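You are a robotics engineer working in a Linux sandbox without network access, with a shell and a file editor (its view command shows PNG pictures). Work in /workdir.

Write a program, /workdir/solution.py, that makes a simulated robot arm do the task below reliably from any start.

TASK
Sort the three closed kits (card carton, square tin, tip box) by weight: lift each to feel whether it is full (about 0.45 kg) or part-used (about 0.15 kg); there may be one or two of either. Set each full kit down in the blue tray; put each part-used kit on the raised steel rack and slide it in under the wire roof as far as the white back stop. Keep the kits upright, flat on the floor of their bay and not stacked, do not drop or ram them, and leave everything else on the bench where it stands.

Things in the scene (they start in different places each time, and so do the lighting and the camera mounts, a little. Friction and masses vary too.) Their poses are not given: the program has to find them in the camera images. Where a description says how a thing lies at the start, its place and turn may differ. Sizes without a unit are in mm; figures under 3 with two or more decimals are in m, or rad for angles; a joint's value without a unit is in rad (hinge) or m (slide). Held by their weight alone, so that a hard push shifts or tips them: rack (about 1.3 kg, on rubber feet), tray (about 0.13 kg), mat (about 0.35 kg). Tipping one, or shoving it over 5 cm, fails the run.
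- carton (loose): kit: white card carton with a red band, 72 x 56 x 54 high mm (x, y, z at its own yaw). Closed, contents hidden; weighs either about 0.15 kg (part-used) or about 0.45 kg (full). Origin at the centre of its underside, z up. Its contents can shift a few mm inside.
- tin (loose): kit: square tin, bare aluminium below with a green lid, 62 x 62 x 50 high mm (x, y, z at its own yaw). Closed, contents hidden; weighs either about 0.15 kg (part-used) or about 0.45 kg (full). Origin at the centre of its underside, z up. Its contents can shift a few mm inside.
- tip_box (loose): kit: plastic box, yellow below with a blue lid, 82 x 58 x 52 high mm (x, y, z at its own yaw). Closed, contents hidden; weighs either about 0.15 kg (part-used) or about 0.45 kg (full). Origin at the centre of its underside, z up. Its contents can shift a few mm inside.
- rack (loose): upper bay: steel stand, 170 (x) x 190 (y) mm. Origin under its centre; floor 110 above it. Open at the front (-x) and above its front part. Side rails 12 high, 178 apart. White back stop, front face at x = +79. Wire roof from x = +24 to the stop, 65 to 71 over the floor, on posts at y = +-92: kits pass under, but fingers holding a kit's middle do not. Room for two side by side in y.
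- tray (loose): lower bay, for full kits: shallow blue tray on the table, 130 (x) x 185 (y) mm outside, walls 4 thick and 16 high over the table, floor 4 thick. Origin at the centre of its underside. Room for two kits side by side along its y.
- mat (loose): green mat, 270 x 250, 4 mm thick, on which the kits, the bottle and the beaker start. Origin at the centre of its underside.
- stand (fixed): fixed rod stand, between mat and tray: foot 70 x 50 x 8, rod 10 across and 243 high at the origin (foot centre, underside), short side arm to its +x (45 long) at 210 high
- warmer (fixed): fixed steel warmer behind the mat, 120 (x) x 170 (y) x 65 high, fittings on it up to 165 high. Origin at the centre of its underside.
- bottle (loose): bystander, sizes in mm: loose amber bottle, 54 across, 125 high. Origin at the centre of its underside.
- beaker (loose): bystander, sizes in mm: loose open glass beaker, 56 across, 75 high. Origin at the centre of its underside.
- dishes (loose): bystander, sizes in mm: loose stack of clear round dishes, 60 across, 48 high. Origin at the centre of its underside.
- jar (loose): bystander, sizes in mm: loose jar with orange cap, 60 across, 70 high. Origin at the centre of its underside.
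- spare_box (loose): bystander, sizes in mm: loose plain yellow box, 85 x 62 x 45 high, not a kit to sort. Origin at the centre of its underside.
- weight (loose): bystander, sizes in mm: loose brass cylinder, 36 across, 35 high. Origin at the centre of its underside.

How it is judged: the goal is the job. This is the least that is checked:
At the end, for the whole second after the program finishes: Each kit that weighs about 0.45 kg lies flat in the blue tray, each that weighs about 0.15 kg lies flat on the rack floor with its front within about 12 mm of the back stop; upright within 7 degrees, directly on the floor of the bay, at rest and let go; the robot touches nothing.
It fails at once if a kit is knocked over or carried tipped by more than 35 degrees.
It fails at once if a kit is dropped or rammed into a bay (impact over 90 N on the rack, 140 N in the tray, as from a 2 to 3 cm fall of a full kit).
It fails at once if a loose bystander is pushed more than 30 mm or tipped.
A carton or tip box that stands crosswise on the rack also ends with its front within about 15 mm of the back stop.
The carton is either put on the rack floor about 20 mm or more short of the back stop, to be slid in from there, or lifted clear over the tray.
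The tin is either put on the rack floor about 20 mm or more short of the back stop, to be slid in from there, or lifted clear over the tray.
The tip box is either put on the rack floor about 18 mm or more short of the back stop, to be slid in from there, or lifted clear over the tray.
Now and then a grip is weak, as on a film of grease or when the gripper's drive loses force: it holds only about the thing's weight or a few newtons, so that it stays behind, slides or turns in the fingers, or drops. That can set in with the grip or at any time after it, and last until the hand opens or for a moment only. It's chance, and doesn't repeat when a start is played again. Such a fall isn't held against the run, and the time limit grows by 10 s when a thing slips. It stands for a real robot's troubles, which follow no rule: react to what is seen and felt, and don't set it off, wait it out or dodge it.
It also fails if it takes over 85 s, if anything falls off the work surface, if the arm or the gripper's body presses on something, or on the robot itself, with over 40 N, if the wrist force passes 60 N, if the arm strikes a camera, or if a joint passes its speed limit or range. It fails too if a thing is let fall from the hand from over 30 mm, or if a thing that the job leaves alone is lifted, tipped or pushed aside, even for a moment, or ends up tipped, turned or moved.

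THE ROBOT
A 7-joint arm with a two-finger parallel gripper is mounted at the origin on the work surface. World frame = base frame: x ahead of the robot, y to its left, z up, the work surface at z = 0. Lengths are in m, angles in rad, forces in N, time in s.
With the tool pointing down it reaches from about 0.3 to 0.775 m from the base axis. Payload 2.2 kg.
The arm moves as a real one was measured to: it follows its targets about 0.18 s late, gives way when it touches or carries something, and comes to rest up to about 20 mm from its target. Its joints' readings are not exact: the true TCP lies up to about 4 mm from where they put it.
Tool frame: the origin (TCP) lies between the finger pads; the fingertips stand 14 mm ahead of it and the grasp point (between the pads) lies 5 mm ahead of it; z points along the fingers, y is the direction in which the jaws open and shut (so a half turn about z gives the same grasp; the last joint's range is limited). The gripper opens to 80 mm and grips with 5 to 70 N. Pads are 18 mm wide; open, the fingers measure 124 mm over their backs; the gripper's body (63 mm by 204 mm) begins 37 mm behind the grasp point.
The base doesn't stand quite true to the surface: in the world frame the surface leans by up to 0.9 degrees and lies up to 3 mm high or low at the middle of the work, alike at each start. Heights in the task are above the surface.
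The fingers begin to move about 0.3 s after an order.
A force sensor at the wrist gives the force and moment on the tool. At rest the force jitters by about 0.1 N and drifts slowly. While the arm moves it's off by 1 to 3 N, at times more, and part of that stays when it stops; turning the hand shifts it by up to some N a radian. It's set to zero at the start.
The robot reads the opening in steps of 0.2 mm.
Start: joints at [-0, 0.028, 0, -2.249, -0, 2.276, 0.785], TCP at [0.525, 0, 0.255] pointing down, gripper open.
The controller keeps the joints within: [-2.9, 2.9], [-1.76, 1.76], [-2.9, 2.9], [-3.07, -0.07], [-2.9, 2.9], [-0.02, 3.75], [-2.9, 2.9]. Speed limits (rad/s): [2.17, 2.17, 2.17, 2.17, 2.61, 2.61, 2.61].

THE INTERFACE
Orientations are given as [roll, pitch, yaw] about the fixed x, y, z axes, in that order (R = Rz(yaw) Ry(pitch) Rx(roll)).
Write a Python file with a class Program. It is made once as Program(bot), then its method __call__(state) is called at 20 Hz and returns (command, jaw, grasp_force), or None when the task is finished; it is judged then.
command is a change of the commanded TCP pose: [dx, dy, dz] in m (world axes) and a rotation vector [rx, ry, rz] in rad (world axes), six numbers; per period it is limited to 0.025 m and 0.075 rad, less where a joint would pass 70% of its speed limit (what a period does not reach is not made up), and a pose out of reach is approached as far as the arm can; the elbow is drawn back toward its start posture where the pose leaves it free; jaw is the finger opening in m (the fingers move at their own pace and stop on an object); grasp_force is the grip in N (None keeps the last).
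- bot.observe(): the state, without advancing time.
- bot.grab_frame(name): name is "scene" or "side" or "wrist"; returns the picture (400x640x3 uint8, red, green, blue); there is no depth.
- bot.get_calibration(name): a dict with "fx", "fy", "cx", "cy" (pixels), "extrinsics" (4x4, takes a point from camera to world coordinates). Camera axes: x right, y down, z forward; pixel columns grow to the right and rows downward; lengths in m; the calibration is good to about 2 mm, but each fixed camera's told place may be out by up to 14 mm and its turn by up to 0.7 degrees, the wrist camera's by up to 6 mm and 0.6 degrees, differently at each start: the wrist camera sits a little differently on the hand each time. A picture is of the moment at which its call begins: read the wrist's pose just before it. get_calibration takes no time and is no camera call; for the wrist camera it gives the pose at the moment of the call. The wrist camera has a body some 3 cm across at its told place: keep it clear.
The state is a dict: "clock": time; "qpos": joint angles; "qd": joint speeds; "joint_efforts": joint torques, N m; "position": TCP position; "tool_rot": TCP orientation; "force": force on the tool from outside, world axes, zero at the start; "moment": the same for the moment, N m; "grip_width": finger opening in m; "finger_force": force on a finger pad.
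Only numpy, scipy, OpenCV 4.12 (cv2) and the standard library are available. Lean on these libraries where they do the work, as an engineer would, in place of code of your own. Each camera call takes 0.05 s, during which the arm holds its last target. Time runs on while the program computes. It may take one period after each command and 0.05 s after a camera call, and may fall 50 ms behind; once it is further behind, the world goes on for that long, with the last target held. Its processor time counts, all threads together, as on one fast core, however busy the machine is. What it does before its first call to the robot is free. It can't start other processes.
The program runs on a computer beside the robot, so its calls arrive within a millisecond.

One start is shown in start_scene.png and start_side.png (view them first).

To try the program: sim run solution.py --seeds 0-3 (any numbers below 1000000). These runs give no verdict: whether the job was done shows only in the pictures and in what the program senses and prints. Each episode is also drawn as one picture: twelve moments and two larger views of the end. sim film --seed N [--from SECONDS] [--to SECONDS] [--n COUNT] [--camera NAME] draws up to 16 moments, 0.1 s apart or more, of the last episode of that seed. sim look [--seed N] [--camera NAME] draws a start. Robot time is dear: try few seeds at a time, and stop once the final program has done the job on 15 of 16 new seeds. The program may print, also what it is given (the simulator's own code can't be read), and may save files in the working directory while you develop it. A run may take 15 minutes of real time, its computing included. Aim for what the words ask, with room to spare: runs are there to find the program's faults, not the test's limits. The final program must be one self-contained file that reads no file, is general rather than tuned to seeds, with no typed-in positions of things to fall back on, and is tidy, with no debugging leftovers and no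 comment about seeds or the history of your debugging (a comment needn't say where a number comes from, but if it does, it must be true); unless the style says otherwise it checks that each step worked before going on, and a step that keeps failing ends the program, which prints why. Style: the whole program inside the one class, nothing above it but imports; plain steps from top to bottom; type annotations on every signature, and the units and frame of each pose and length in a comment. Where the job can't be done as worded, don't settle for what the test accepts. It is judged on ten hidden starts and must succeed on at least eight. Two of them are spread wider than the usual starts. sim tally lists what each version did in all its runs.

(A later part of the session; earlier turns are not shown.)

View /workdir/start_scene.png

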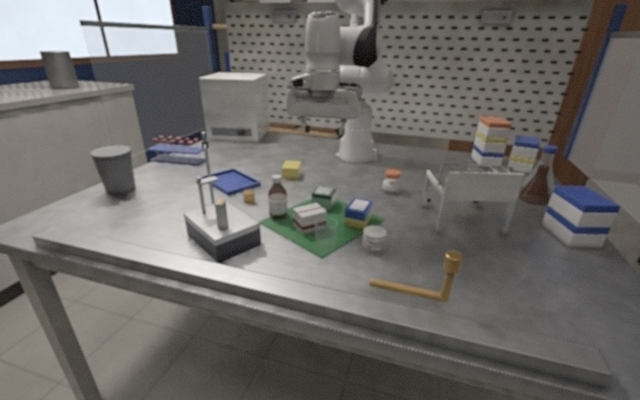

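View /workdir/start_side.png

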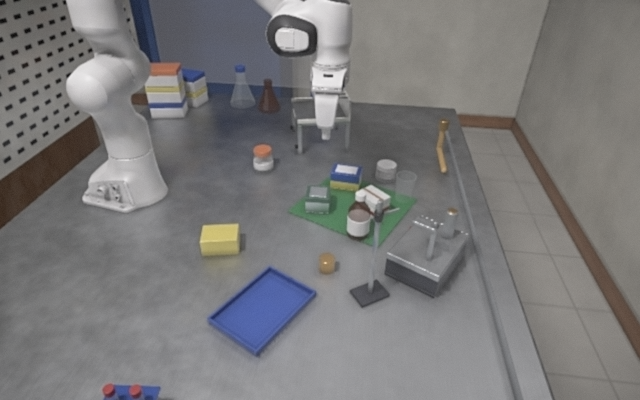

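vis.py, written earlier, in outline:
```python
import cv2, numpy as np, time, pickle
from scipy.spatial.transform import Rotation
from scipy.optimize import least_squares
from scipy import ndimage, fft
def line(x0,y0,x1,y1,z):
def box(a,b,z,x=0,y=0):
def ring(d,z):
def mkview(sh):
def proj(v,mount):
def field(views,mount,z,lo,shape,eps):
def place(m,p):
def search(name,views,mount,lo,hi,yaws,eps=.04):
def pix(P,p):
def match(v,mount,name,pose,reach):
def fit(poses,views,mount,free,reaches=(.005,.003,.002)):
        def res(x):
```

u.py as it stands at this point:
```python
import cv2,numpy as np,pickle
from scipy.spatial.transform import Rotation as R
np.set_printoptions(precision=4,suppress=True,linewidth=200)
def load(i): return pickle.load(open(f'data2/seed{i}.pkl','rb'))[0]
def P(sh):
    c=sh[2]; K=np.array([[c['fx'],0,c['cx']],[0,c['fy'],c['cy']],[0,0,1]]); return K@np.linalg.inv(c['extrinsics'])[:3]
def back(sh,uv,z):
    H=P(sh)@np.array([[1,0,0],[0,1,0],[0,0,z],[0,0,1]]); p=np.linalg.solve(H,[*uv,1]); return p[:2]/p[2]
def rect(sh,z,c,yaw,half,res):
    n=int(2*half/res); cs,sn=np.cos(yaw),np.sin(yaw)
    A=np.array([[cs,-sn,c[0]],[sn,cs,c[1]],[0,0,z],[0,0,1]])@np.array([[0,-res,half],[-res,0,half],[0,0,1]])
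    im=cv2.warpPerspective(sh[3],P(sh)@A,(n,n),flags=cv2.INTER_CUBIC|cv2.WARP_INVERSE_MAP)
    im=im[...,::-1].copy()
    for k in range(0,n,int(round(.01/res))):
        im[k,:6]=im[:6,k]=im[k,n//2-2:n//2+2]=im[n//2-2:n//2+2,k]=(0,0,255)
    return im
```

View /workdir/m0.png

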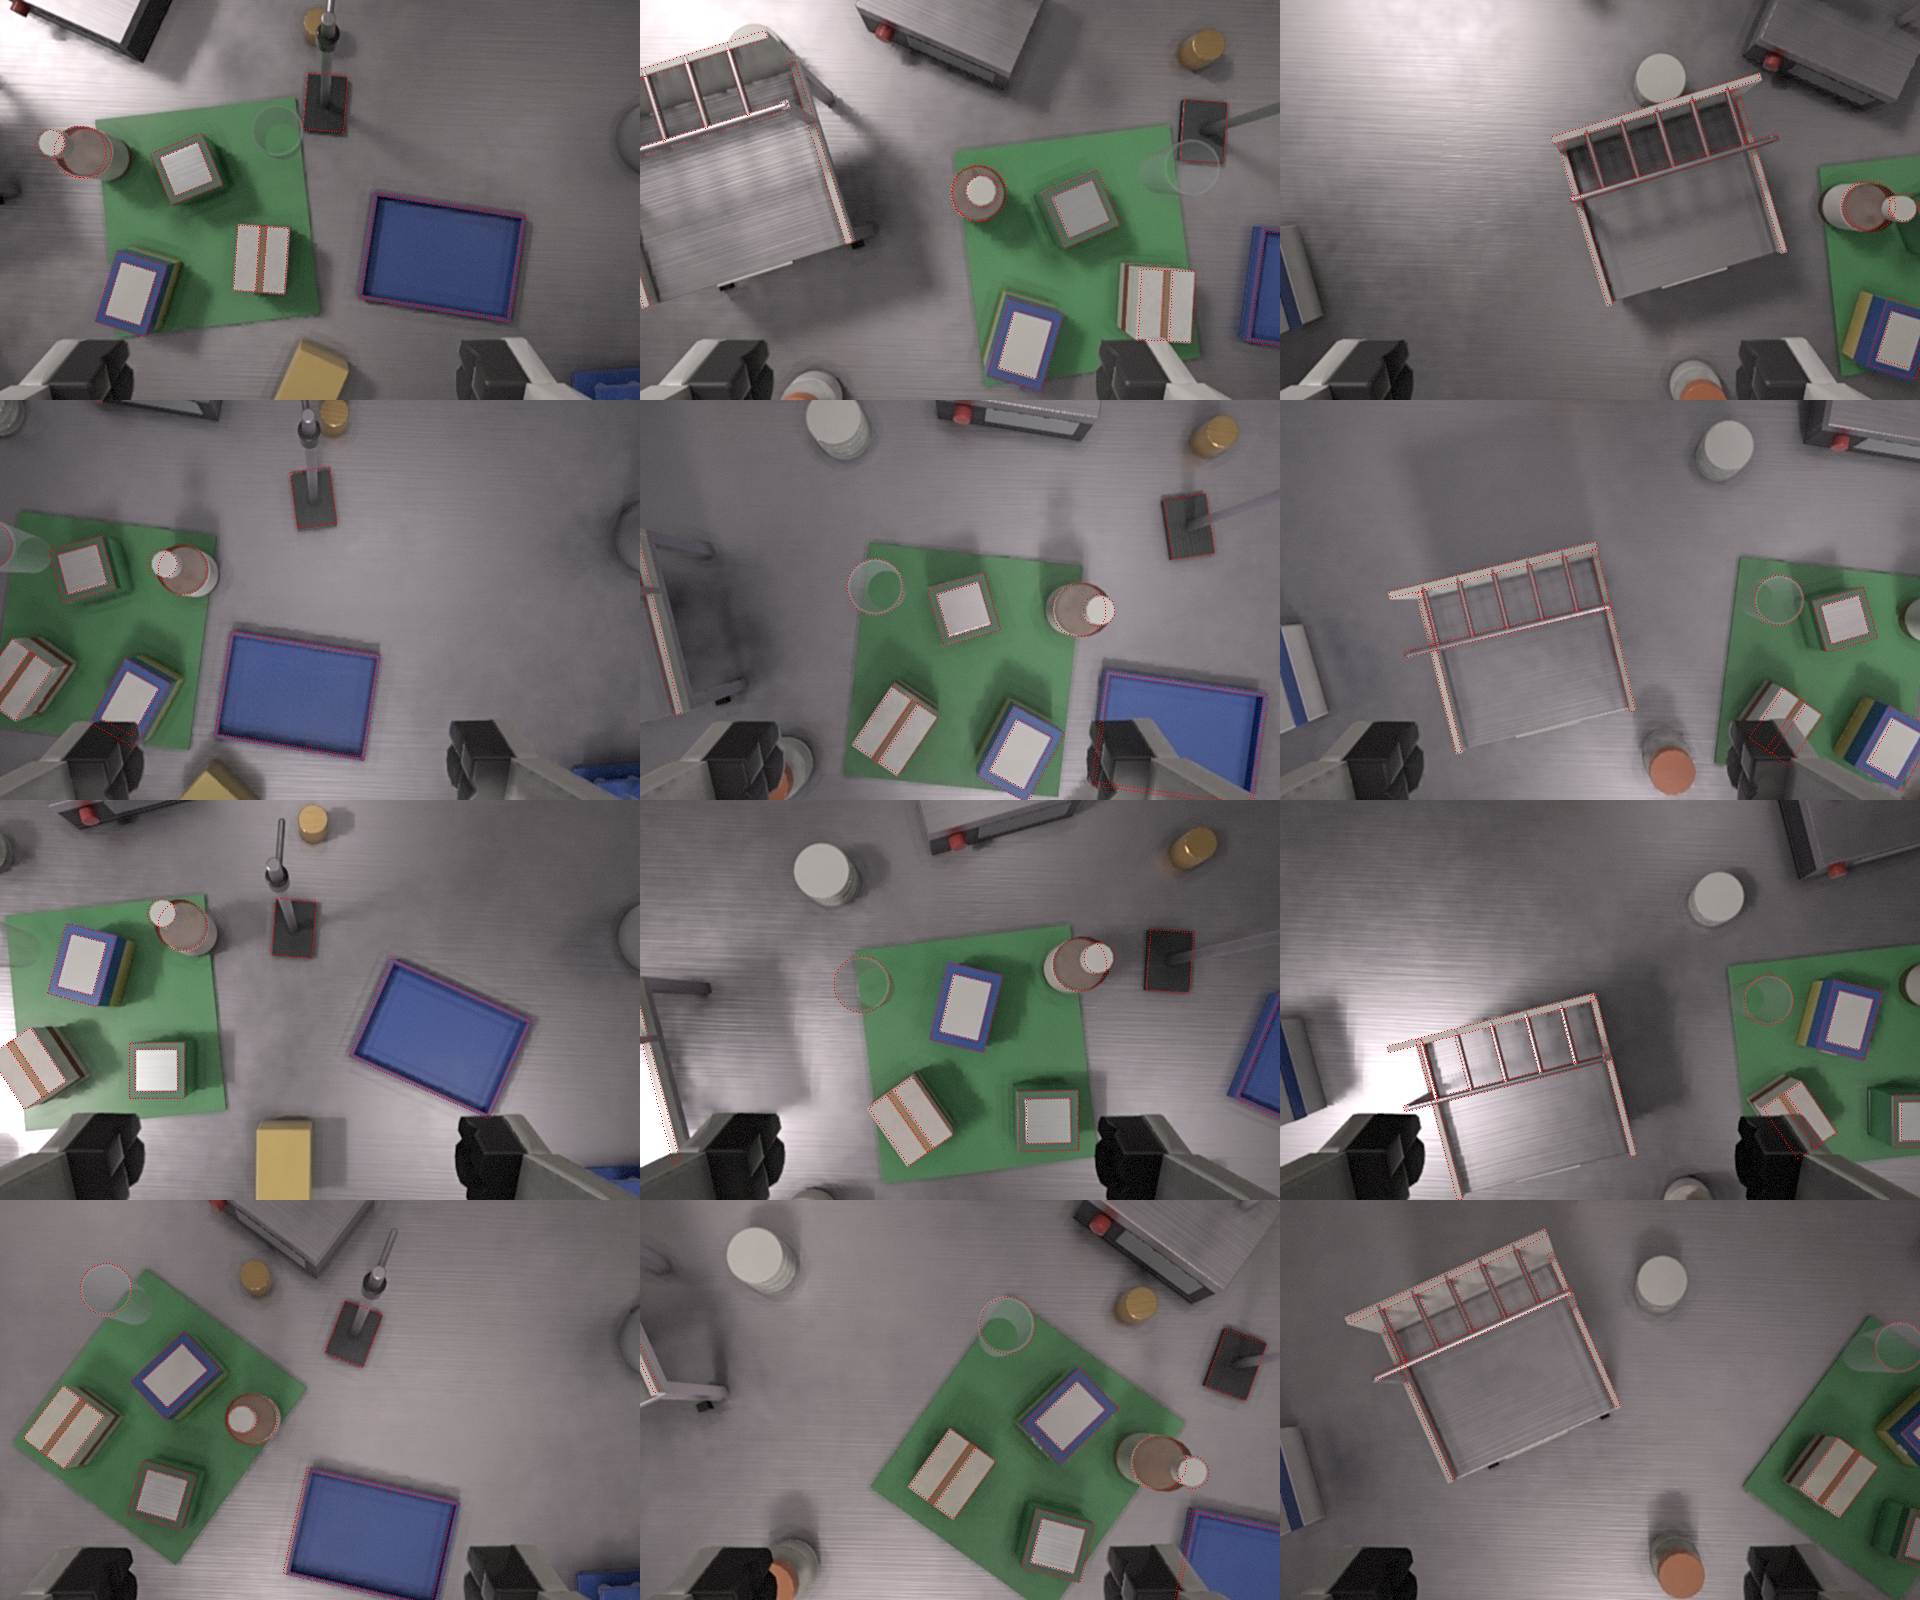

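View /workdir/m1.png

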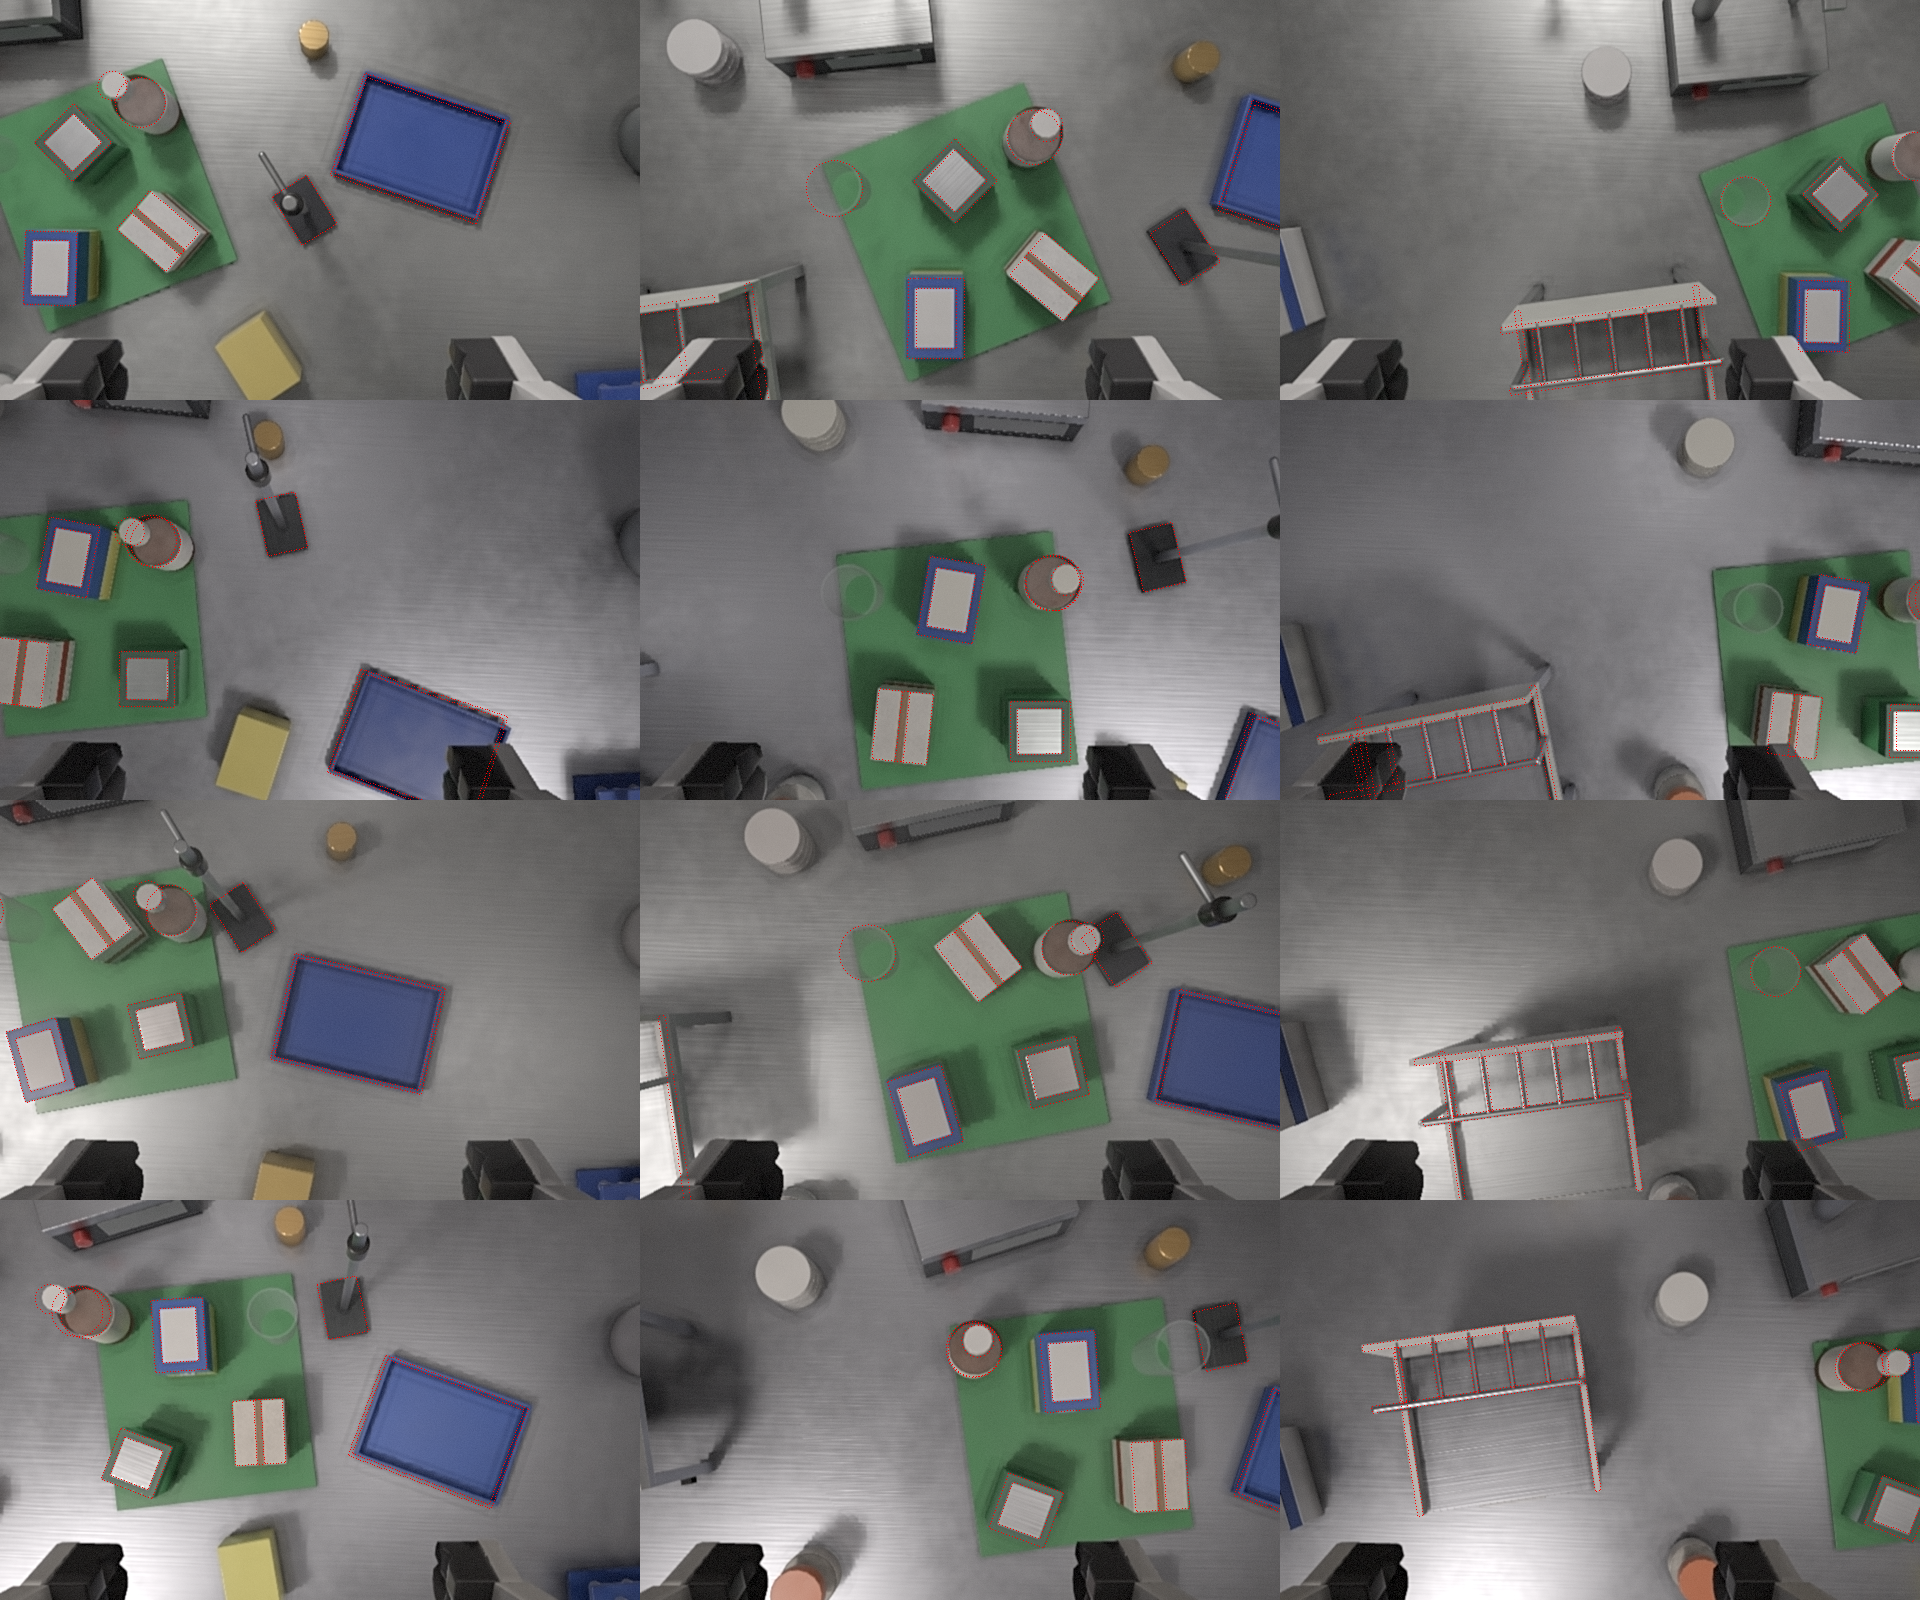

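```bash
cd /workdir; cat > an.py <<'E'
from vis import *
np.set_printoptions(precision=2,suppress=True,linewidth=200)
ALL=pickle.load(open('all.pkl','rb'))
DH=[(0,.333,0),(0,0,-np.pi/2),(0,.316,np.pi/2),(.0825,0,np.pi/2),(-.0825,.384,-np.pi/2),(0,0,np.pi/2),(.088,0,np.pi/2)]
def fk(q):
    T=np.eye(4)
    for (a,d,al),t in zip(DH,q):
        ca,sa,c,s=np.cos(al),np.sin(al),np.cos(t),np.sin(t)
        T=T@np.array([[c,-s,0,a],[s*ca,c*ca,-sa,-d*sa],[s*sa,c*sa,ca,d*ca],[0,0,0,1]])
    return T
crops=[]
for sd in range(3,15):
    sh=pickle.load(open(f'data2/seed{sd}.pkl','rb'))[0][2:]; V=[mkview(s) for s in sh]
    poses,m1=ALL[sd]; names=['carton','tin','tip_box']
    X=np.linalg.inv(fk(sh[0][1]['qpos']))@V[0]['T']
    if sd==3:
        for s,v in zip(sh,V): print((fk(s[1]['qpos'])@X-v['T'])[:3,3]*1e3, s[1]['qd'])
    obs=[]
    for i,v in enumerate(V):
        for k,n in enumerate(names):
            try:
                p=fit({n:poses[n]},[v],m1,False,(.004,.002))[0][n]
            except Exception: continue
            o=match(v,m1,n,p,.0015)
            if len(o[0])>.7*len(M[n]): obs.append((i,k,*o))
    for mode in ('mount','k1','joint','both'):
        def res(x):
            Ps=[proj(dict(K=v['K'],T=fk(s[1]['qpos']+x[18:25])@X),x[:6]) for v,s in zip(V,sh)]
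            c=V[0]['K'][:2,2]; r=[]
            for i,k,m,uv,n in obs:
                u=pix(Ps[i],place(m,x[6+4*k:10+4*k])[0])-c; u=c+u*(1+x[26]+x[25]*(u**2).sum(1,keepdims=True)/445**2); r.append(((u-uv)*n).sum(1))
            r=np.concatenate(r); r=r/(1+r**2)**.25
            return np.r_[r/2,x[:6]/np.r_[[.003]*3,[.005]*3],(x[8:18:4]-.004)/.004,x[18:25]/(.005 if mode in('joint','both') else 1e-6),x[25:]/(np.array([.05,.01]) if mode in('k1','both') else 1e-6)]
        s=least_squares(res,np.r_[m1,np.concatenate([poses[n] for n in names]),np.zeros(9)],x_scale=.001,max_nfev=15)
        print(sd,mode,round(s.cost),s.x[:6]*1e3,s.x[18:25]*1e3,s.x[25:]*100,s.x[8:18:4]*1e3)
    x=s.x; st=sh[0][1]; Tt=np.eye(4);Tt[:3,:3]=Rotation.from_euler('xyz',st['tool_rot']).as_matrix();Tt[:3,3]=st['position']
    im=cv2.resize(np.median([v['im'] for v in V],0).astype('u1')[290:,80:520,::-1],None,fx=2,fy=2)
    for mm,col in ((x[:6],(0,0,255)),(x[:6]*0,(0,255,0))):
      for u in pix(proj(V[0],mm)@Tt,np.array([[a,b,.014] for a in (-.009,.009) for b in (-.0403,.0403)])): cv2.circle(im,(int((u[0]-80)*2),int((u[1]-290)*2)),3,col,-1)
    crops.append(im)
cv2.imwrite('m.png',np.vstack([np.hstack(crops[i:i+2]) for i in range(0,12,2)]))
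E
OMP_NUM_THREADS=1 OPENBLAS_NUM_THREADS=1 python3 an.py
```

View /workdir/m.png

```text
[0. 0. 0.] [ 0.  0. -0. -0.  0.  0. -0.]
[ 0.  0. -0.] [-0.02  0.18  0.04  0.11  0.02  0.   -0.  ]
[ 0.  0. -0.] [-0.   -0.   -0.12  0.   -0.03  0.01 -0.  ]
[ 0.    0.   -0.01] [ 0.08  0.04 -0.15  0.02 -0.   -0.    0.  ]
[-0.  0. -0.] [ 0.    0.09  0.03  0.13 -0.03 -0.04 -0.  ]
[ 0.  0. -0.] [-0.   -0.    0.   -0.01 -0.    0.   -0.  ]
3 mount 105 [ -2.1    0.49   6.2   -3.4    6.95 -13.31] [-0.  0.  0. -0. -0. -0. -0.] [ 0. -0.] [ 9.95 -0.46  6.79]
3 k1 93 [ -1.89   0.56   3.6   -3.59   6.93 -12.15] [-0.  0.  0. -0. -0. -0. -0.] [ 5.38 -0.6 ] [11.37  0.72  7.43]
3 joint 81 [-0.78  3.64  6.59  2.74  1.26 -2.67] [-0.    2.38  9.77 -5.65 -5.67 -7.67 -2.97] [0. 0.] [ 7.82 -0.13  4.75]
3 both 78 [-0.97  2.84  3.41  1.26  2.15 -2.8 ] [-0.    1.09  9.48 -3.28 -4.84 -7.57 -3.48] [3.44 0.31] [8.83 0.06 5.57]
4 mount 196 [  1.93  -1.09  -1.94  -4.18  -0.74 -12.49] [-0. -0.  0. -0.  0. -0. -0.] [-0. -0.] [4.94 0.45 4.46]
4 k1 191 [  1.61   0.03   1.58  -1.96  -0.1  -12.3 ] [-0. -0.  0. -0.  0.  0. -0.] [-1.26 -0.93] [5.56 3.49 4.95]
4 joint 83 [ -1.67   0.37  -2.68  -0.68   6.83 -14.56] [  0.01  -8.51   0.97  -8.06  18.54  -0.65 -16.36] [0. 0.] [8.41 6.25 6.32]
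4 both 82 [ -1.7    0.36  -3.15  -0.67   6.89 -14.61] [  0.01  -8.75   0.76  -8.66  18.67  -1.29 -16.44] [0.96 0.01] [8.22 5.79 6.2 ]
5 mount 232 [ -0.03  -0.45   1.8   -7.75  -0.78 -20.43] [ 0. -0.  0. -0.  0. -0. -0.] [-0. -0.] [2.98 2.35 0.16]
5 k1 228 [ -0.34   0.83   4.87  -5.16  -0.12 -20.01] [ 0. -0.  0. -0.  0. -0. -0.] [-0.34 -0.88] [4.46 3.18 2.15]
5 joint 99 [ -3.08   3.51  -0.14  -1.88   5.37 -20.5 ] [  0.01  -7.27   0.99  -9.4   19.19  -2.22 -21.65] [-0.  0.] [8.59 6.73 7.79]
5 both 98 [ -3.09   3.4   -1.01  -2.19   5.36 -20.45] [  0.01  -7.33   0.81  -9.83  19.12  -2.16 -21.61] [-0.19  0.29] [8.57 6.61 7.58]
6 mount 143 [ -1.    -0.86   1.39   3.74   2.96 -10.51] [ 0. -0.  0. -0.  0. -0. -0.] [ 0. -0.] [6.02 9.37 5.98]
6 k1 130 [ -0.57   0.95   6.31   7.08   2.26 -10.3 ] [ 0. -0.  0. -0.  0. -0. -0.] [ 1.3  -1.95] [ 8.34 11.47  8.3 ]
6 joint 79 [ -3.29  -0.32   3.08   4.09   7.75 -14.08] [  0.    -5.08  -0.34 -11.46  15.86  -0.67 -16.53] [-0.  0.] [8.59 8.39 6.62]
6 both 79 [ -3.3   -0.37   3.02   3.95   7.74 -14.18] [  0.    -5.1   -0.01 -11.7   16.    -0.44 -16.62] [-0.3   0.08] [8.6  8.23 6.49]
7 mount 221 [  4.66  -4.36   3.9    1.    -6.14 -10.68] [ 0. -0.  0. -0.  0. -0. -0.] [-0. -0.] [ 4.32 -0.38  3.22]
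7 k1 218 [  4.58  -3.99   6.81   1.81  -5.9  -10.4 ] [ 0. -0.  0. -0.  0. -0. -0.] [ 0.54 -0.97] [4.77 0.66 3.61]
7 joint 95 [  0.47  -1.39   2.26   3.55   3.39 -16.04] [  0.01  -6.56  -0.03  -9.22  19.5   -1.75 -16.15] [0. 0.] [7.53 6.39 8.06]
7 both 91 [  0.81  -1.22   0.69   4.02   2.45 -15.95] [  0.01  -7.1    0.21 -10.74  19.    -2.99 -15.69] [1.15 0.36] [7.6  5.46 7.47]
8 mount 99 [  5.26  -1.68   1.15  -2.55  -7.44 -20.52] [ 0. -0.  0. -0.  0. -0. -0.] [-0. -0.] [6.74 4.89 3.22]
8 k1 86 [  4.8   -0.14   4.38   0.07  -6.   -20.3 ] [ 0. -0.  0. -0.  0. -0. -0.] [-2.06 -0.77] [7.62 5.82 6.96]
8 joint 51 [  4.81  -0.72   3.69  -0.15  -9.69 -14.18] [ 0.   -3.04  7.84 -6.33  2.96 -4.81 -9.05] [0. 0.] [6.63 5.24 4.2 ]
8 both 50 [  4.52  -1.26   2.63  -0.93  -9.58 -14.44] [ 0.   -3.74  7.44 -6.88  3.46 -6.02 -9.41] [0.27 0.53] [6.3  4.88 3.28]
9 mount 201 [ -1.6   -3.64   2.53  -8.06  -1.32 -17.3 ] [ 0. -0.  0. -0.  0. -0. -0.] [-0. -0.] [3.74 3.45 3.9 ]
9 k1 196 [ -1.74  -2.27   6.31  -5.54  -1.17 -16.55] [ 0. -0.  0. -0.  0. -0. -0.] [ 0.27 -1.26] [5.68 4.87 5.31]
9 joint 93 [ -4.17  -1.25   1.7   -5.11   4.48 -18.89] [  0.    -1.87   1.15  -6.62  19.98  -3.32 -20.14] [0. 0.] [7.08 5.78 7.4 ]
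9 both 91 [ -4.13  -1.54   0.64  -5.71   4.3  -18.93] [  0.    -2.54   0.76  -7.47  19.9   -4.2  -20.13] [0.48 0.34] [6.52 5.72 6.94]
10 mount 132 [  2.19  -5.56   0.27 -12.33   3.18  -5.4 ] [-0. -0.  0. -0. -0. -0. -0.] [ 0. -0.] [-1.7   0.89 -1.56]
10 k1 114 [ 3.23 -3.45  5.56 -8.92  0.63 -4.49] [-0.  0.  0. -0. -0. -0. -0.] [ 2.46 -2.24] [0.76 3.77 1.51]
10 joint 66 [ 2.28  0.13  3.83 -0.64  2.01  0.38] [ -0.01  -2.81   7.81  -6.05  -6.27 -14.17   0.17] [ 0. -0.] [2.5  3.64 0.11]
10 both 66 [2.3  0.53 4.96 0.09 2.17 0.3 ] [ -0.01  -2.32   6.39  -5.67  -6.11 -13.88   0.05] [ 0.15 -0.47] [2.83 3.98 0.56]
11 mount 49 [-4.94 -3.01  1.65 -4.41  3.54  5.17] [ 0.  0. -0. -0. -0. -0.  0.] [-0.  0.] [10.24  4.25  4.23]
11 k1 47 [-4.47 -3.    0.06 -4.5   2.2   5.04] [ 0.  0.  0. -0. -0. -0.  0.] [-1.79  0.73] [11.02  4.78  4.4 ]
11 joint 43 [-3.02 -1.28  1.98 -0.6  -1.91  4.84] [ 0.    0.52  5.69 -3.49 -2.04 -5.66  4.58] [0. 0.] [8.96 3.11 3.26]
11 both 42 [-3.18 -1.55  0.03 -1.31 -1.47  4.84] [ 0.    0.74  5.12 -3.64 -2.12 -5.58  4.38] [-0.39  0.65] [9.09 2.8  3.29]
12 mount 160 [  1.06  -1.59   4.32  -1.94   4.01 -16.27] [-0. -0.  0. -0.  0. -0. -0.] [-0. -0.] [7.5  2.07 5.25]
12 k1 160 [  1.06  -1.5    5.32  -1.86   3.97 -16.23] [-0. -0.  0. -0.  0. -0. -0.] [ 0.23 -0.33] [7.62 2.34 5.39]
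12 joint 84 [ -1.16  -0.95   4.19  -1.09   8.75 -17.52] [ -0.    -7.08   3.27  -4.78  17.75  -2.16 -19.67] [0. 0.] [8.01 6.92 8.39]
12 both 83 [ -1.15  -0.89   2.52  -1.03   8.68 -17.47] [ -0.    -7.28   3.    -5.96  17.53  -2.71 -19.61] [0.12 0.51] [7.6  6.43 8.13]
13 mount 228 [ -0.28  -3.41   3.43  -7.81  -7.27 -18.64] [ 0. -0.  0. -0.  0. -0. -0.] [-0.  0.] [4.9  1.53 5.48]
13 k1 227 [ -0.66  -3.51   3.52  -8.1   -6.17 -18.75] [ 0. -0.  0. -0.  0. -0. -0.] [-1.15  0.23] [4.6  2.13 5.29]
13 joint 98 [ -3.88  -2.29   3.17  -5.49   0.65 -20.35] [  0.    -7.32   3.    -5.4   19.76  -3.54 -20.16] [0. 0.] [8.65 7.94 8.5 ]
13 both 94 [ -3.43  -2.39   0.57  -5.7   -0.57 -20.59] [  0.    -7.24   3.08  -7.18  19.69  -4.25 -19.9 ] [1.03 0.67] [8.14 6.32 8.1 ]
14 mount 168 [  1.37  -1.53  -0.68  -4.9    0.75 -14.21] [-0.  0.  0. -0. -0. -0. -0.] [-0. -0.] [4.25 5.28 5.53]
14 k1 139 [  1.42   1.43   7.89   0.93   0.47 -13.39] [ 0.  0.  0. -0. -0. -0. -0.] [ 1.29 -3.06] [9.15 8.55 8.66]
14 joint 102 [ 3.85  2.38 -0.47  0.9  -6.92 -4.55] [ -0.01   2.9   16.58 -12.18  -5.67  -0.67  -1.1 ] [ 0. -0.] [3.07 5.64 4.48]
14 both 96 [ 3.82  3.42  2.58  3.02 -6.64 -4.57] [ -0.01   4.09  14.64 -10.47  -5.76  -1.38  -1.17] [ 1.27 -1.31] [4.3  6.03 5.44]
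```

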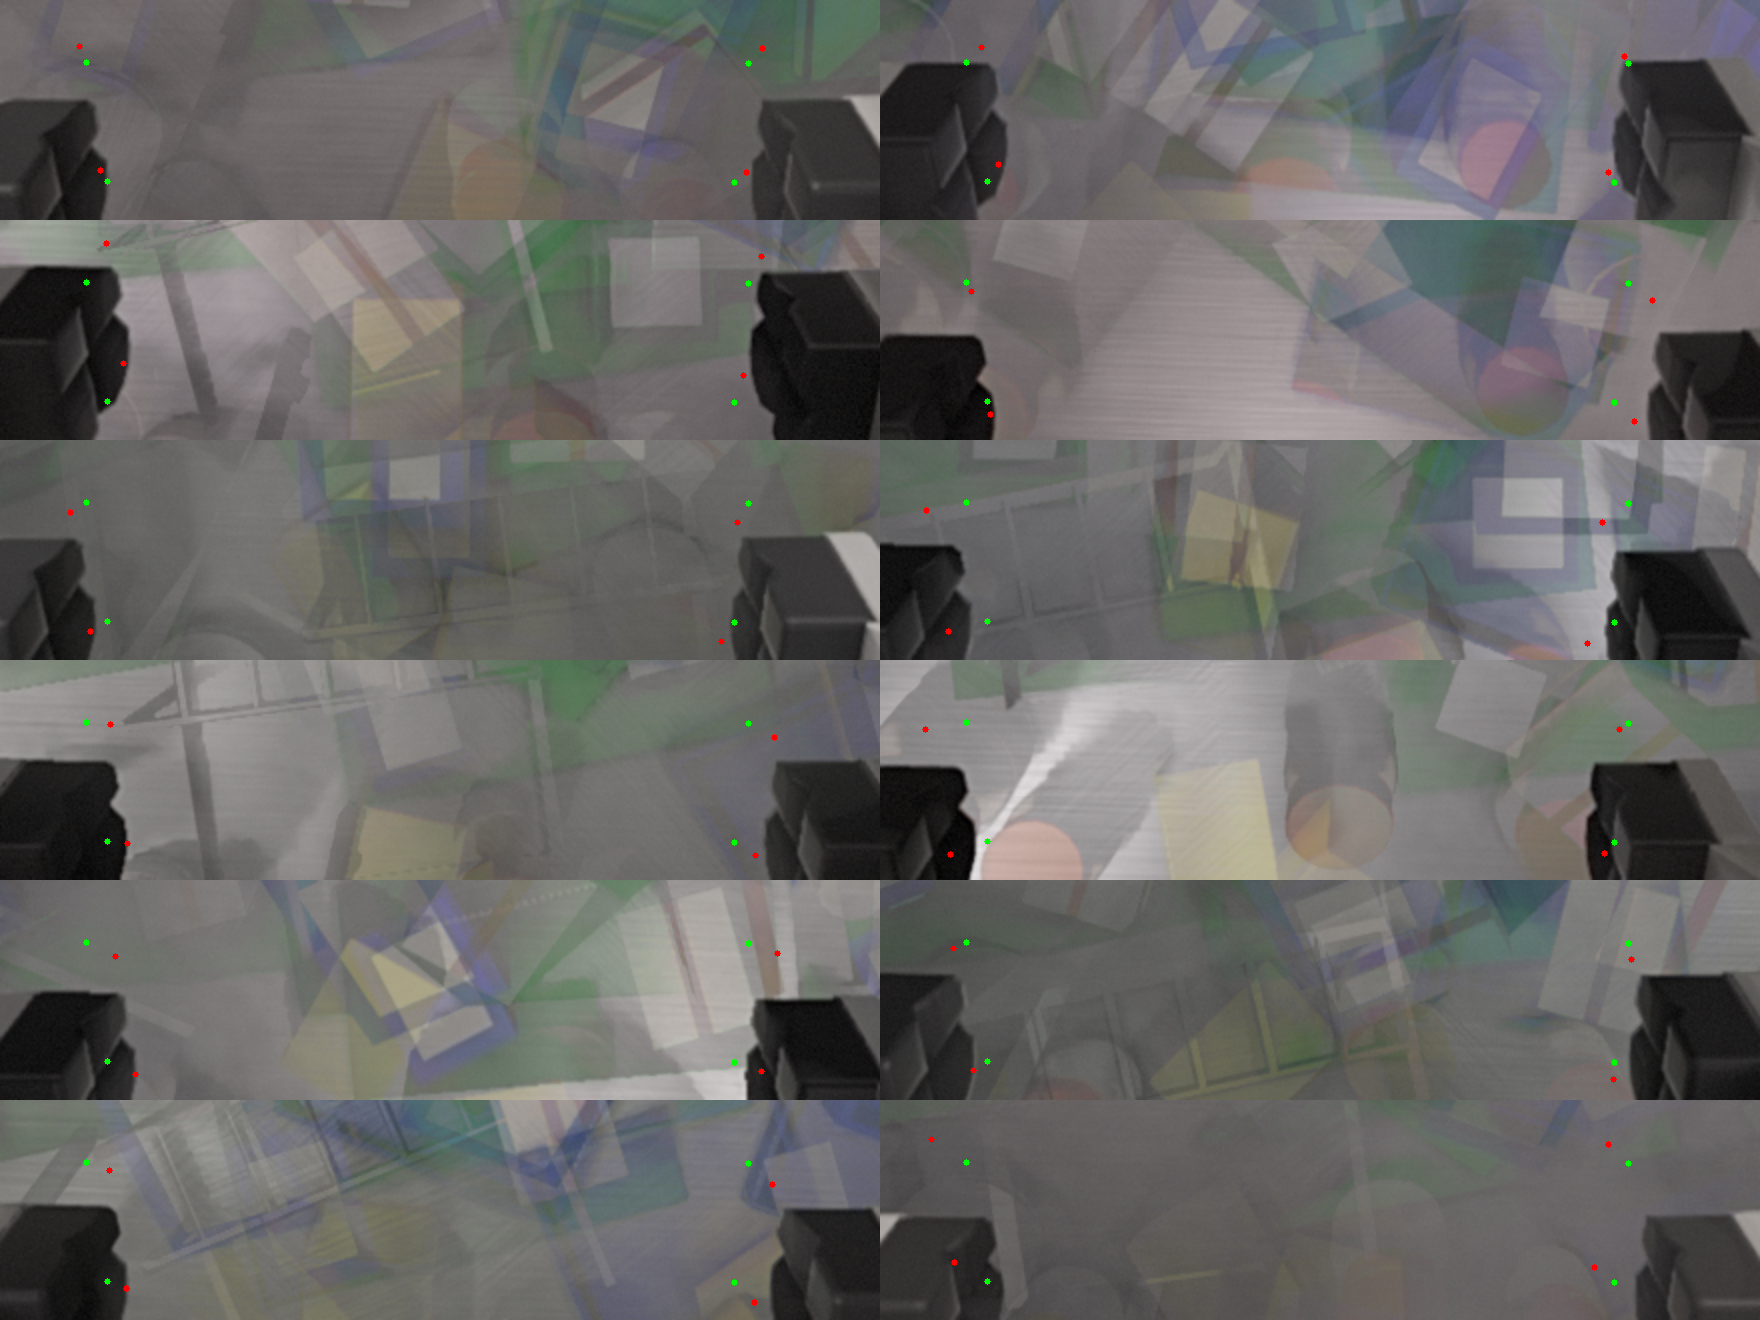

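```bash
cd /workdir; cat > an2.py <<'E'
from vis import *
np.set_printoptions(precision=1,suppress=True,linewidth=200)
ALL=pickle.load(open('all.pkl','rb'))
E=[]
for sd in range(3,15):
    sh=pickle.load(open(f'data2/seed{sd}.pkl','rb'))[0][2:]; V=[mkview(s) for s in sh]
    poses,m1=ALL[sd]; names=['carton','tin','tip_box']
    g=cv2.GaussianBlur(np.median([v['im'].mean(2) for v in V[:4]],0),(0,0),1.2); gy=np.gradient(np.log(g+10),axis=0); gx=np.gradient(np.log(g+10),axis=1)
    vl=300+gy[300:365,85:110].mean(1).argmin(); vr=300+gy[300:365,478:495].mean(1).argmin()
    ul=100+gx[vl+35:vl+48,100:165].mean(0).argmax(); ur=420+gx[vr+35:vr+48,420:480].mean(0).argmin()
    st=sh[0][1]; Tt=np.eye(4);Tt[:3,:3]=Rotation.from_euler('xyz',st['tool_rot']).as_matrix();Tt[:3,3]=st['position']
    K={k:poses[k] for k in names}; row=[]
    for vs in ([],[4,5],[0,4,5],[0,2,4,5],[0,1,2,3,4,5]):
        m=fit(K,[V[i] for i in vs],m1*0,True,(.005,.004,.003,.002))[1] if vs else m1*0
        u=pix(proj(V[0],m)@Tt,np.array([[-.006,b,.012] for b in (-.0403,.0403)]))
        row+=[(ul+ur)/2-u[:,0].mean(),(vl+vr)/2-u[:,1].mean(),(ur-ul)-abs(u[0,0]-u[1,0])]
    E.append(row); print(sd,ul,ur,vl,vr,np.array(row))
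    for n in names:
        p=poses[n]; c,s=np.cos(p[3]),np.sin(p[3]); Rz=np.array([[c,s],[-s,c]])
        for o in ('bottle','beaker','stand'):
            d=Rz@(poses[o][:2]-p[:2])*1e3
            if np.hypot(*d)<160 and np.hypot(*(poses['bottle']-poses['beaker'])[:2])>.05 or (o=='bottle' and np.hypot(*d)<160): print('      ',n,o,d,p[:2]*1e3,np.degrees(p[3]).round())
    print('   rack',poses['rack'][:3]*1e3,np.degrees(poses['rack'][3]).round(),'tray',poses['tray'][:3]*1e3,np.degrees(poses['tray'][3]).round())
print(np.mean(E,0),np.std(E,0),sep='\n')
E
OMP_NUM_THREADS=1 OPENBLAS_NUM_THREADS=1 python3 an2.py
```

```text
3 132 456 340 340 [  4.3 -37.1   2.8   6.3 -47.   -5.9  13.3 -43.   -2.6   0.5 -44.3 -18.5   9.2 -44.3  -3.8]
       tin bottle [55.8 92.7] [ 550.1 -125.9] 23.0
   rack [573.3 211.1   2. ] 18.0 tray [ 451.6 -423.5   -1.2] -8.0
4 142 447 322 320 [  4.8 -56.1 -16.2   3.9 -56.5 -16.9  18.  -54.5 -16.5  14.4 -52.9 -12.7  13.6 -51.9  -9.5]
       carton beaker [-111.6  -98.5] [424.6  65.6] 146.0
       tin bottle [ -33.3 -113.5] [549.8  -4.7] 16.0
       tin beaker [46.5 78.7] [549.8  -4.7] 16.0
   rack [517.7 359.4   1.9] 14.0 tray [ 402.5 -249.9   -2.2] -8.0
5 143 456 314 316 [  9.8 -62.1  -8.2   2.7 -55.7 -17.   18.6 -56.1 -16.6   5.  -58.8  -7.9  13.  -57.2  -7.1]
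       carton beaker [141.2 -42.4] [433.9  51.2] 35.0
       tip_box bottle [-70.  102.2] [551.7  -4.9] 167.0
       tip_box beaker [   2.4 -105.5] [551.7  -4.9] 167.0
   rack [469.7 360.4   3.2] 15.0 tray [ 475.1 -420.8   -1.6] -23.0
6 136 464 348 346 [ 10.3 -30.1   6.8   6.3 -47.8 -10.4  21.6 -42.   -6.5  16.4 -41.7  -4.   11.3 -40.5  -0.4]
       carton beaker [-151.8  -43.5] [486.7   7.8] 144.0
       tin bottle [ -75.1 -108.7] [ 412.4 -101.5] 75.0
       tip_box bottle [-30.3  95.5] [ 545.8 -113.7] 134.0
       tip_box beaker [ -13.5 -111.3] [ 545.8 -113.7] 134.0
   rack [607.2 385.5  -0.5] 24.0 tray [ 357.7 -338.     0.6] -12.0
7 127 446 340 338 [ -3.2 -38.1  -2.3   1.6 -55.3 -14.5  18.9 -55.9 -14.2  15.7 -56.6 -14.   14.2 -55.6  -9.5]
       carton bottle [107.2 -95.3] [487.  -97.2] 50.0
       tin bottle [-27.3 -87.3] [585.4   4.1] 46.0
       tin beaker [78.4 89.2] [585.4   4.1] 46.0
   rack [392.6 263.8  -0.1] 9.0 tray [ 588.7 -396.3    0.1] -18.0
8 124 444 343 345 [ -5.7 -33.1  -1.3  -3.8 -48.9 -11.   11.  -50.1 -12.1   1.9 -47.2 -15.4  10.6 -46.6  -4.8]
       tin bottle [151.8 -11. ] [427.2 -83.4] 1.0
       tip_box bottle [-33.3  98.1] [561.7   9.8] 171.0
   rack [382.8 426.4  -0.8] 11.0 tray [ 350.5 -395.    -0. ] -17.0
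9 142 463 340 341 [ 12.8 -36.5  -0.2   2.4 -44.3 -11.9  19.4 -45.4  -8.6  13.  -42.5  -6.1  11.  -42.8  -0.9]
       carton bottle [-49.3 -76.7] [604.8 -16.4] 39.0
       carton beaker [69.3 86. ] [604.8 -16.4] 39.0
       carton stand [ -87.7 -133.3] [604.8 -16.4] 39.0
       tin bottle [121.1 -43.2] [486.1 -94.4] 14.0
       tin stand [ 109.6 -110.7] [486.1 -94.4] 14.0
   rack [446.1 347.5  -3.2] 8.0 tray [ 491.5 -318.5    4.4] -12.0
10 126 433 344 340 [-10.2 -35.  -14.2  -0.9 -36.1 -19.   -2.3 -40.2 -23.4  -3.3 -44.1 -24.4   1.4 -40.7  -7.8]
       tip_box bottle [28.7 98.7] [ 591.7 -118.4] 5.0
   rack [550.3 386.3   3. ] 8.0 tray [ 483.7 -422.7    1.1] -20.0
11 146 453 346 350 [  9.8 -29.1 -14.3   0.3 -36.6 -21.   -4.4 -37.2 -19.   -3.5 -36.6 -17.7  -2.3 -36.6 -15.4]
       carton bottle [111.1 -78. ] [ 424.3 -100.8] 16.0
       tin bottle [  -3.6 -116. ] [532.9 -31.9] 11.0
       tin beaker [39.9 92.3] [532.9 -31.9] 11.0
       tip_box beaker [142.7 -31.5] [412.3  30. ] 27.0
   rack [544.2 306.2  -0.6] 13.0 tray [ 508.6 -412.4   -3.9] -30.0
12 126 455 337 338 [  0.8 -39.6   7.8   5.9 -47.6  -5.9  15.3 -48.6  -7.3  12.  -46.4  -2.1   8.7 -44.6  -1.6]
       tin bottle [ 4.6 93. ] [570.1 -40.5] 4.0
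       tip_box bottle [140.   -1.2] [438.6  -0.2] 23.0
   rack [372.6 345.5   2.8] 13.0 tray [ 380.1 -423.7    0.2] -14.0
13 142 466 342 345 [ 14.3 -33.5   2.8  -0.2 -40.4  -7.1  16.4 -43.5  -7.4   3.4 -31.8  -7.9  11.9 -36.1  -1.1]
       carton bottle [128.  -62.6] [457.2 -35.5] 17.0
       tin bottle [ -16.4 -108.7] [575.9  49.7] 20.0
   rack [427.1 337.3  -4.9] 23.0 tray [ 430.3 -257.5    2.6] -21.0
14 141 458 349 348 [  9.8 -28.5  -4.2   7.1 -46.5 -14.1  11.8 -35.8 -16.3   5.3 -31.6 -11.9  14.9 -32.7  -1.7]
       carton bottle [  33.7 -103.5] [594.5 -34.9] 7.0
       carton beaker [ 29.2 126.8] [594.5 -34.9] 7.0
       tip_box bottle [130.  -70.4] [ 492.4 -127. ] 26.0
       tip_box stand [  85.7 -118.2] [ 492.4 -127. ] 26.0
   rack [469.9 380.2   1.7] 8.0 tray [ 478.7 -338.7    1.7] -20.0
[  4.8 -38.2  -3.4   2.6 -46.9 -12.9  13.1 -46.  -12.5   6.7 -44.5 -11.9   9.8 -44.1  -5.3]
[ 7.5 10.   7.9  3.3  6.6  4.9  8.   6.7  5.9  7.   8.3  6.3  5.   7.4  4.4]
```

```bash
cd /workdir; cat > kin.py <<'E'
from u import *
from scipy.optimize import least_squares
DH=[(0,.333,0),(0,0,-np.pi/2),(0,.316,np.pi/2),(.0825,0,np.pi/2),(-.0825,.384,-np.pi/2),(0,0,np.pi/2),(.088,0,np.pi/2)]
def fk(q):
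    T=np.eye(4)
    for (a,d,al),t in zip(DH,q):
        ca,sa,c,s=np.cos(al),np.sin(al),np.cos(t),np.sin(t)
        T=T@np.array([[c,-s,0,a],[s*ca,c*ca,-sa,-d*sa],[s*sa,c*sa,ca,d*ca],[0,0,0,1]])
    return T
st=load(3)[0][1]; Tt=np.eye(4);Tt[:3,:3]=R.from_euler('xyz',st['tool_rot']).as_matrix();Tt[:3,3]=st['position']
X=np.linalg.inv(fk(st['qpos']))@Tt; q0=st['qpos']
def ik(p,yaw,tilt):
    Rm=R.from_euler('z',yaw)*R.from_euler('y',-tilt)*R.from_euler('x',np.pi)
    def f(q):
        T=fk(q)@X; return np.r_[T[:3,3]-p,(R.from_matrix(T[:3,:3])*Rm.inv()).as_rotvec()*.3,(q-q0)*1e-4]
    s=least_squares(f,q0); return s.x.round(2),round(np.linalg.norm(s.fun[:6]),4)
if __name__=='__main__':
  print(X)
  for p in ((.28,.25,.14),(.25,.2,.14),(.29,.40,.14),(.62,.42,.14),(.68,.42,.14)):
    for t in (0,.3,.49): print(p,t,*ik(p,.2,t))
  for p in ((.45,-.3,.5),(.5,0,.5),(.45,.33,.5)): print(p,*ik(p,0,.35))
  s=load(13); a=s[5]
  cv2.imwrite('m.png',np.hstack([cv2.resize(a[3][:160,330:560,::-1],(690,480)),cv2.resize(load(7)[1][3][110:230,350:470,::-1],(480,480)),cv2.resize(load(13)[0][3][160:280,200:320,::-1],(480,480))]))
  for uv,z in (((352,52),.065),((364,128),.065),((520,100),.065),((400,28),.125),((400,28),.165),((493,22),.065),((398,50),.065)): print(uv,z,back(a,uv,z))
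  a=load(8)[3]; print(back(a,(575,375),.05),back(a,(600,155),.13))
E
python3 kin.py
```

View /workdir/m.png

```text
[[ 0.7071  0.7071 -0.     -0.    ]
 [-0.7071  0.7071 -0.     -0.    ]
 [ 0.      0.      1.      0.2056]
 [ 0.      0.      0.      1.    ]]
(0.28, 0.25, 0.14) 0 [ 0.36 -0.12  0.4  -2.8   0.11  2.69  1.24] 0.0
(0.28, 0.25, 0.14) 0.3 [-0.13 -0.21  0.94 -2.95 -0.09  3.08  1.49] 0.0
(0.28, 0.25, 0.14) 0.49 [-0.5  -0.32  1.46 -3.02  0.15  3.33  1.45] 0.0
(0.25, 0.2, 0.14) 0 [ 0.39 -0.28  0.34 -2.97  0.22  2.7   1.11] 0.0
(0.25, 0.2, 0.14) 0.3 [ 0.23 -0.32  0.61 -3.13  0.12  3.1   1.31] 0.0
(0.25, 0.2, 0.14) 0.49 [-0.11 -0.31  1.12 -3.18  0.32  3.39  1.31] 0.0
(0.29, 0.4, 0.14) 0 [ 0.59  0.18  0.34 -2.42 -0.12  2.59  1.61] 0.0
(0.29, 0.4, 0.14) 0.3 [ 0.68  0.15  0.23 -2.51 -0.75  2.8   2.18] 0.0
(0.29, 0.4, 0.14) 0.49 [ 0.59  0.16  0.32 -2.49 -1.29  2.77  2.69] 0.0
(0.62, 0.42, 0.14) 0 [ 0.54  0.85  0.08 -1.28 -0.07  2.13  1.22] 0.0
(0.62, 0.42, 0.14) 0.3 [ 0.63  0.73 -0.03 -1.59 -0.19  2.59  1.34] 0.0
(0.62, 0.42, 0.14) 0.49 [ 0.8   0.71 -0.23 -1.72 -0.22  2.86  1.44] 0.0
(0.68, 0.42, 0.14) 0 [ 0.53  1.13  0.05 -0.77 -0.04  1.9   1.15] 0.0
(0.68, 0.42, 0.14) 0.3 [ 0.58  0.89 -0.02 -1.3  -0.15  2.46  1.26] 0.0
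(0.68, 0.42, 0.14) 0.49 [ 0.69  0.85 -0.16 -1.46 -0.19  2.75  1.35] 0.0
(0.45, -0.3, 0.5) [-0.2  -0.26 -0.4  -1.99  0.11  2.04  0.15] 0.0
(0.5, 0, 0.5) [-0.   -0.4   0.   -2.16  0.    2.12  0.79] 0.0
(0.45, 0.33, 0.5) [ 0.23 -0.2   0.42 -1.93 -0.15  2.03  1.49] 0.0
(352, 52) 0.065 [0.7415 0.2485]
(364, 128) 0.065 [0.6544 0.2349]
(520, 100) 0.065 [0.6857 0.0565]
(400, 28) 0.125 [0.7455 0.2036]
(400, 28) 0.165 [0.7302 0.2103]
(493, 22) 0.065 [0.7747 0.0874]
(398, 50) 0.065 [0.7435 0.1959]
[ 0.3231 -0.563 ] [ 0.5609 -0.5424]
```

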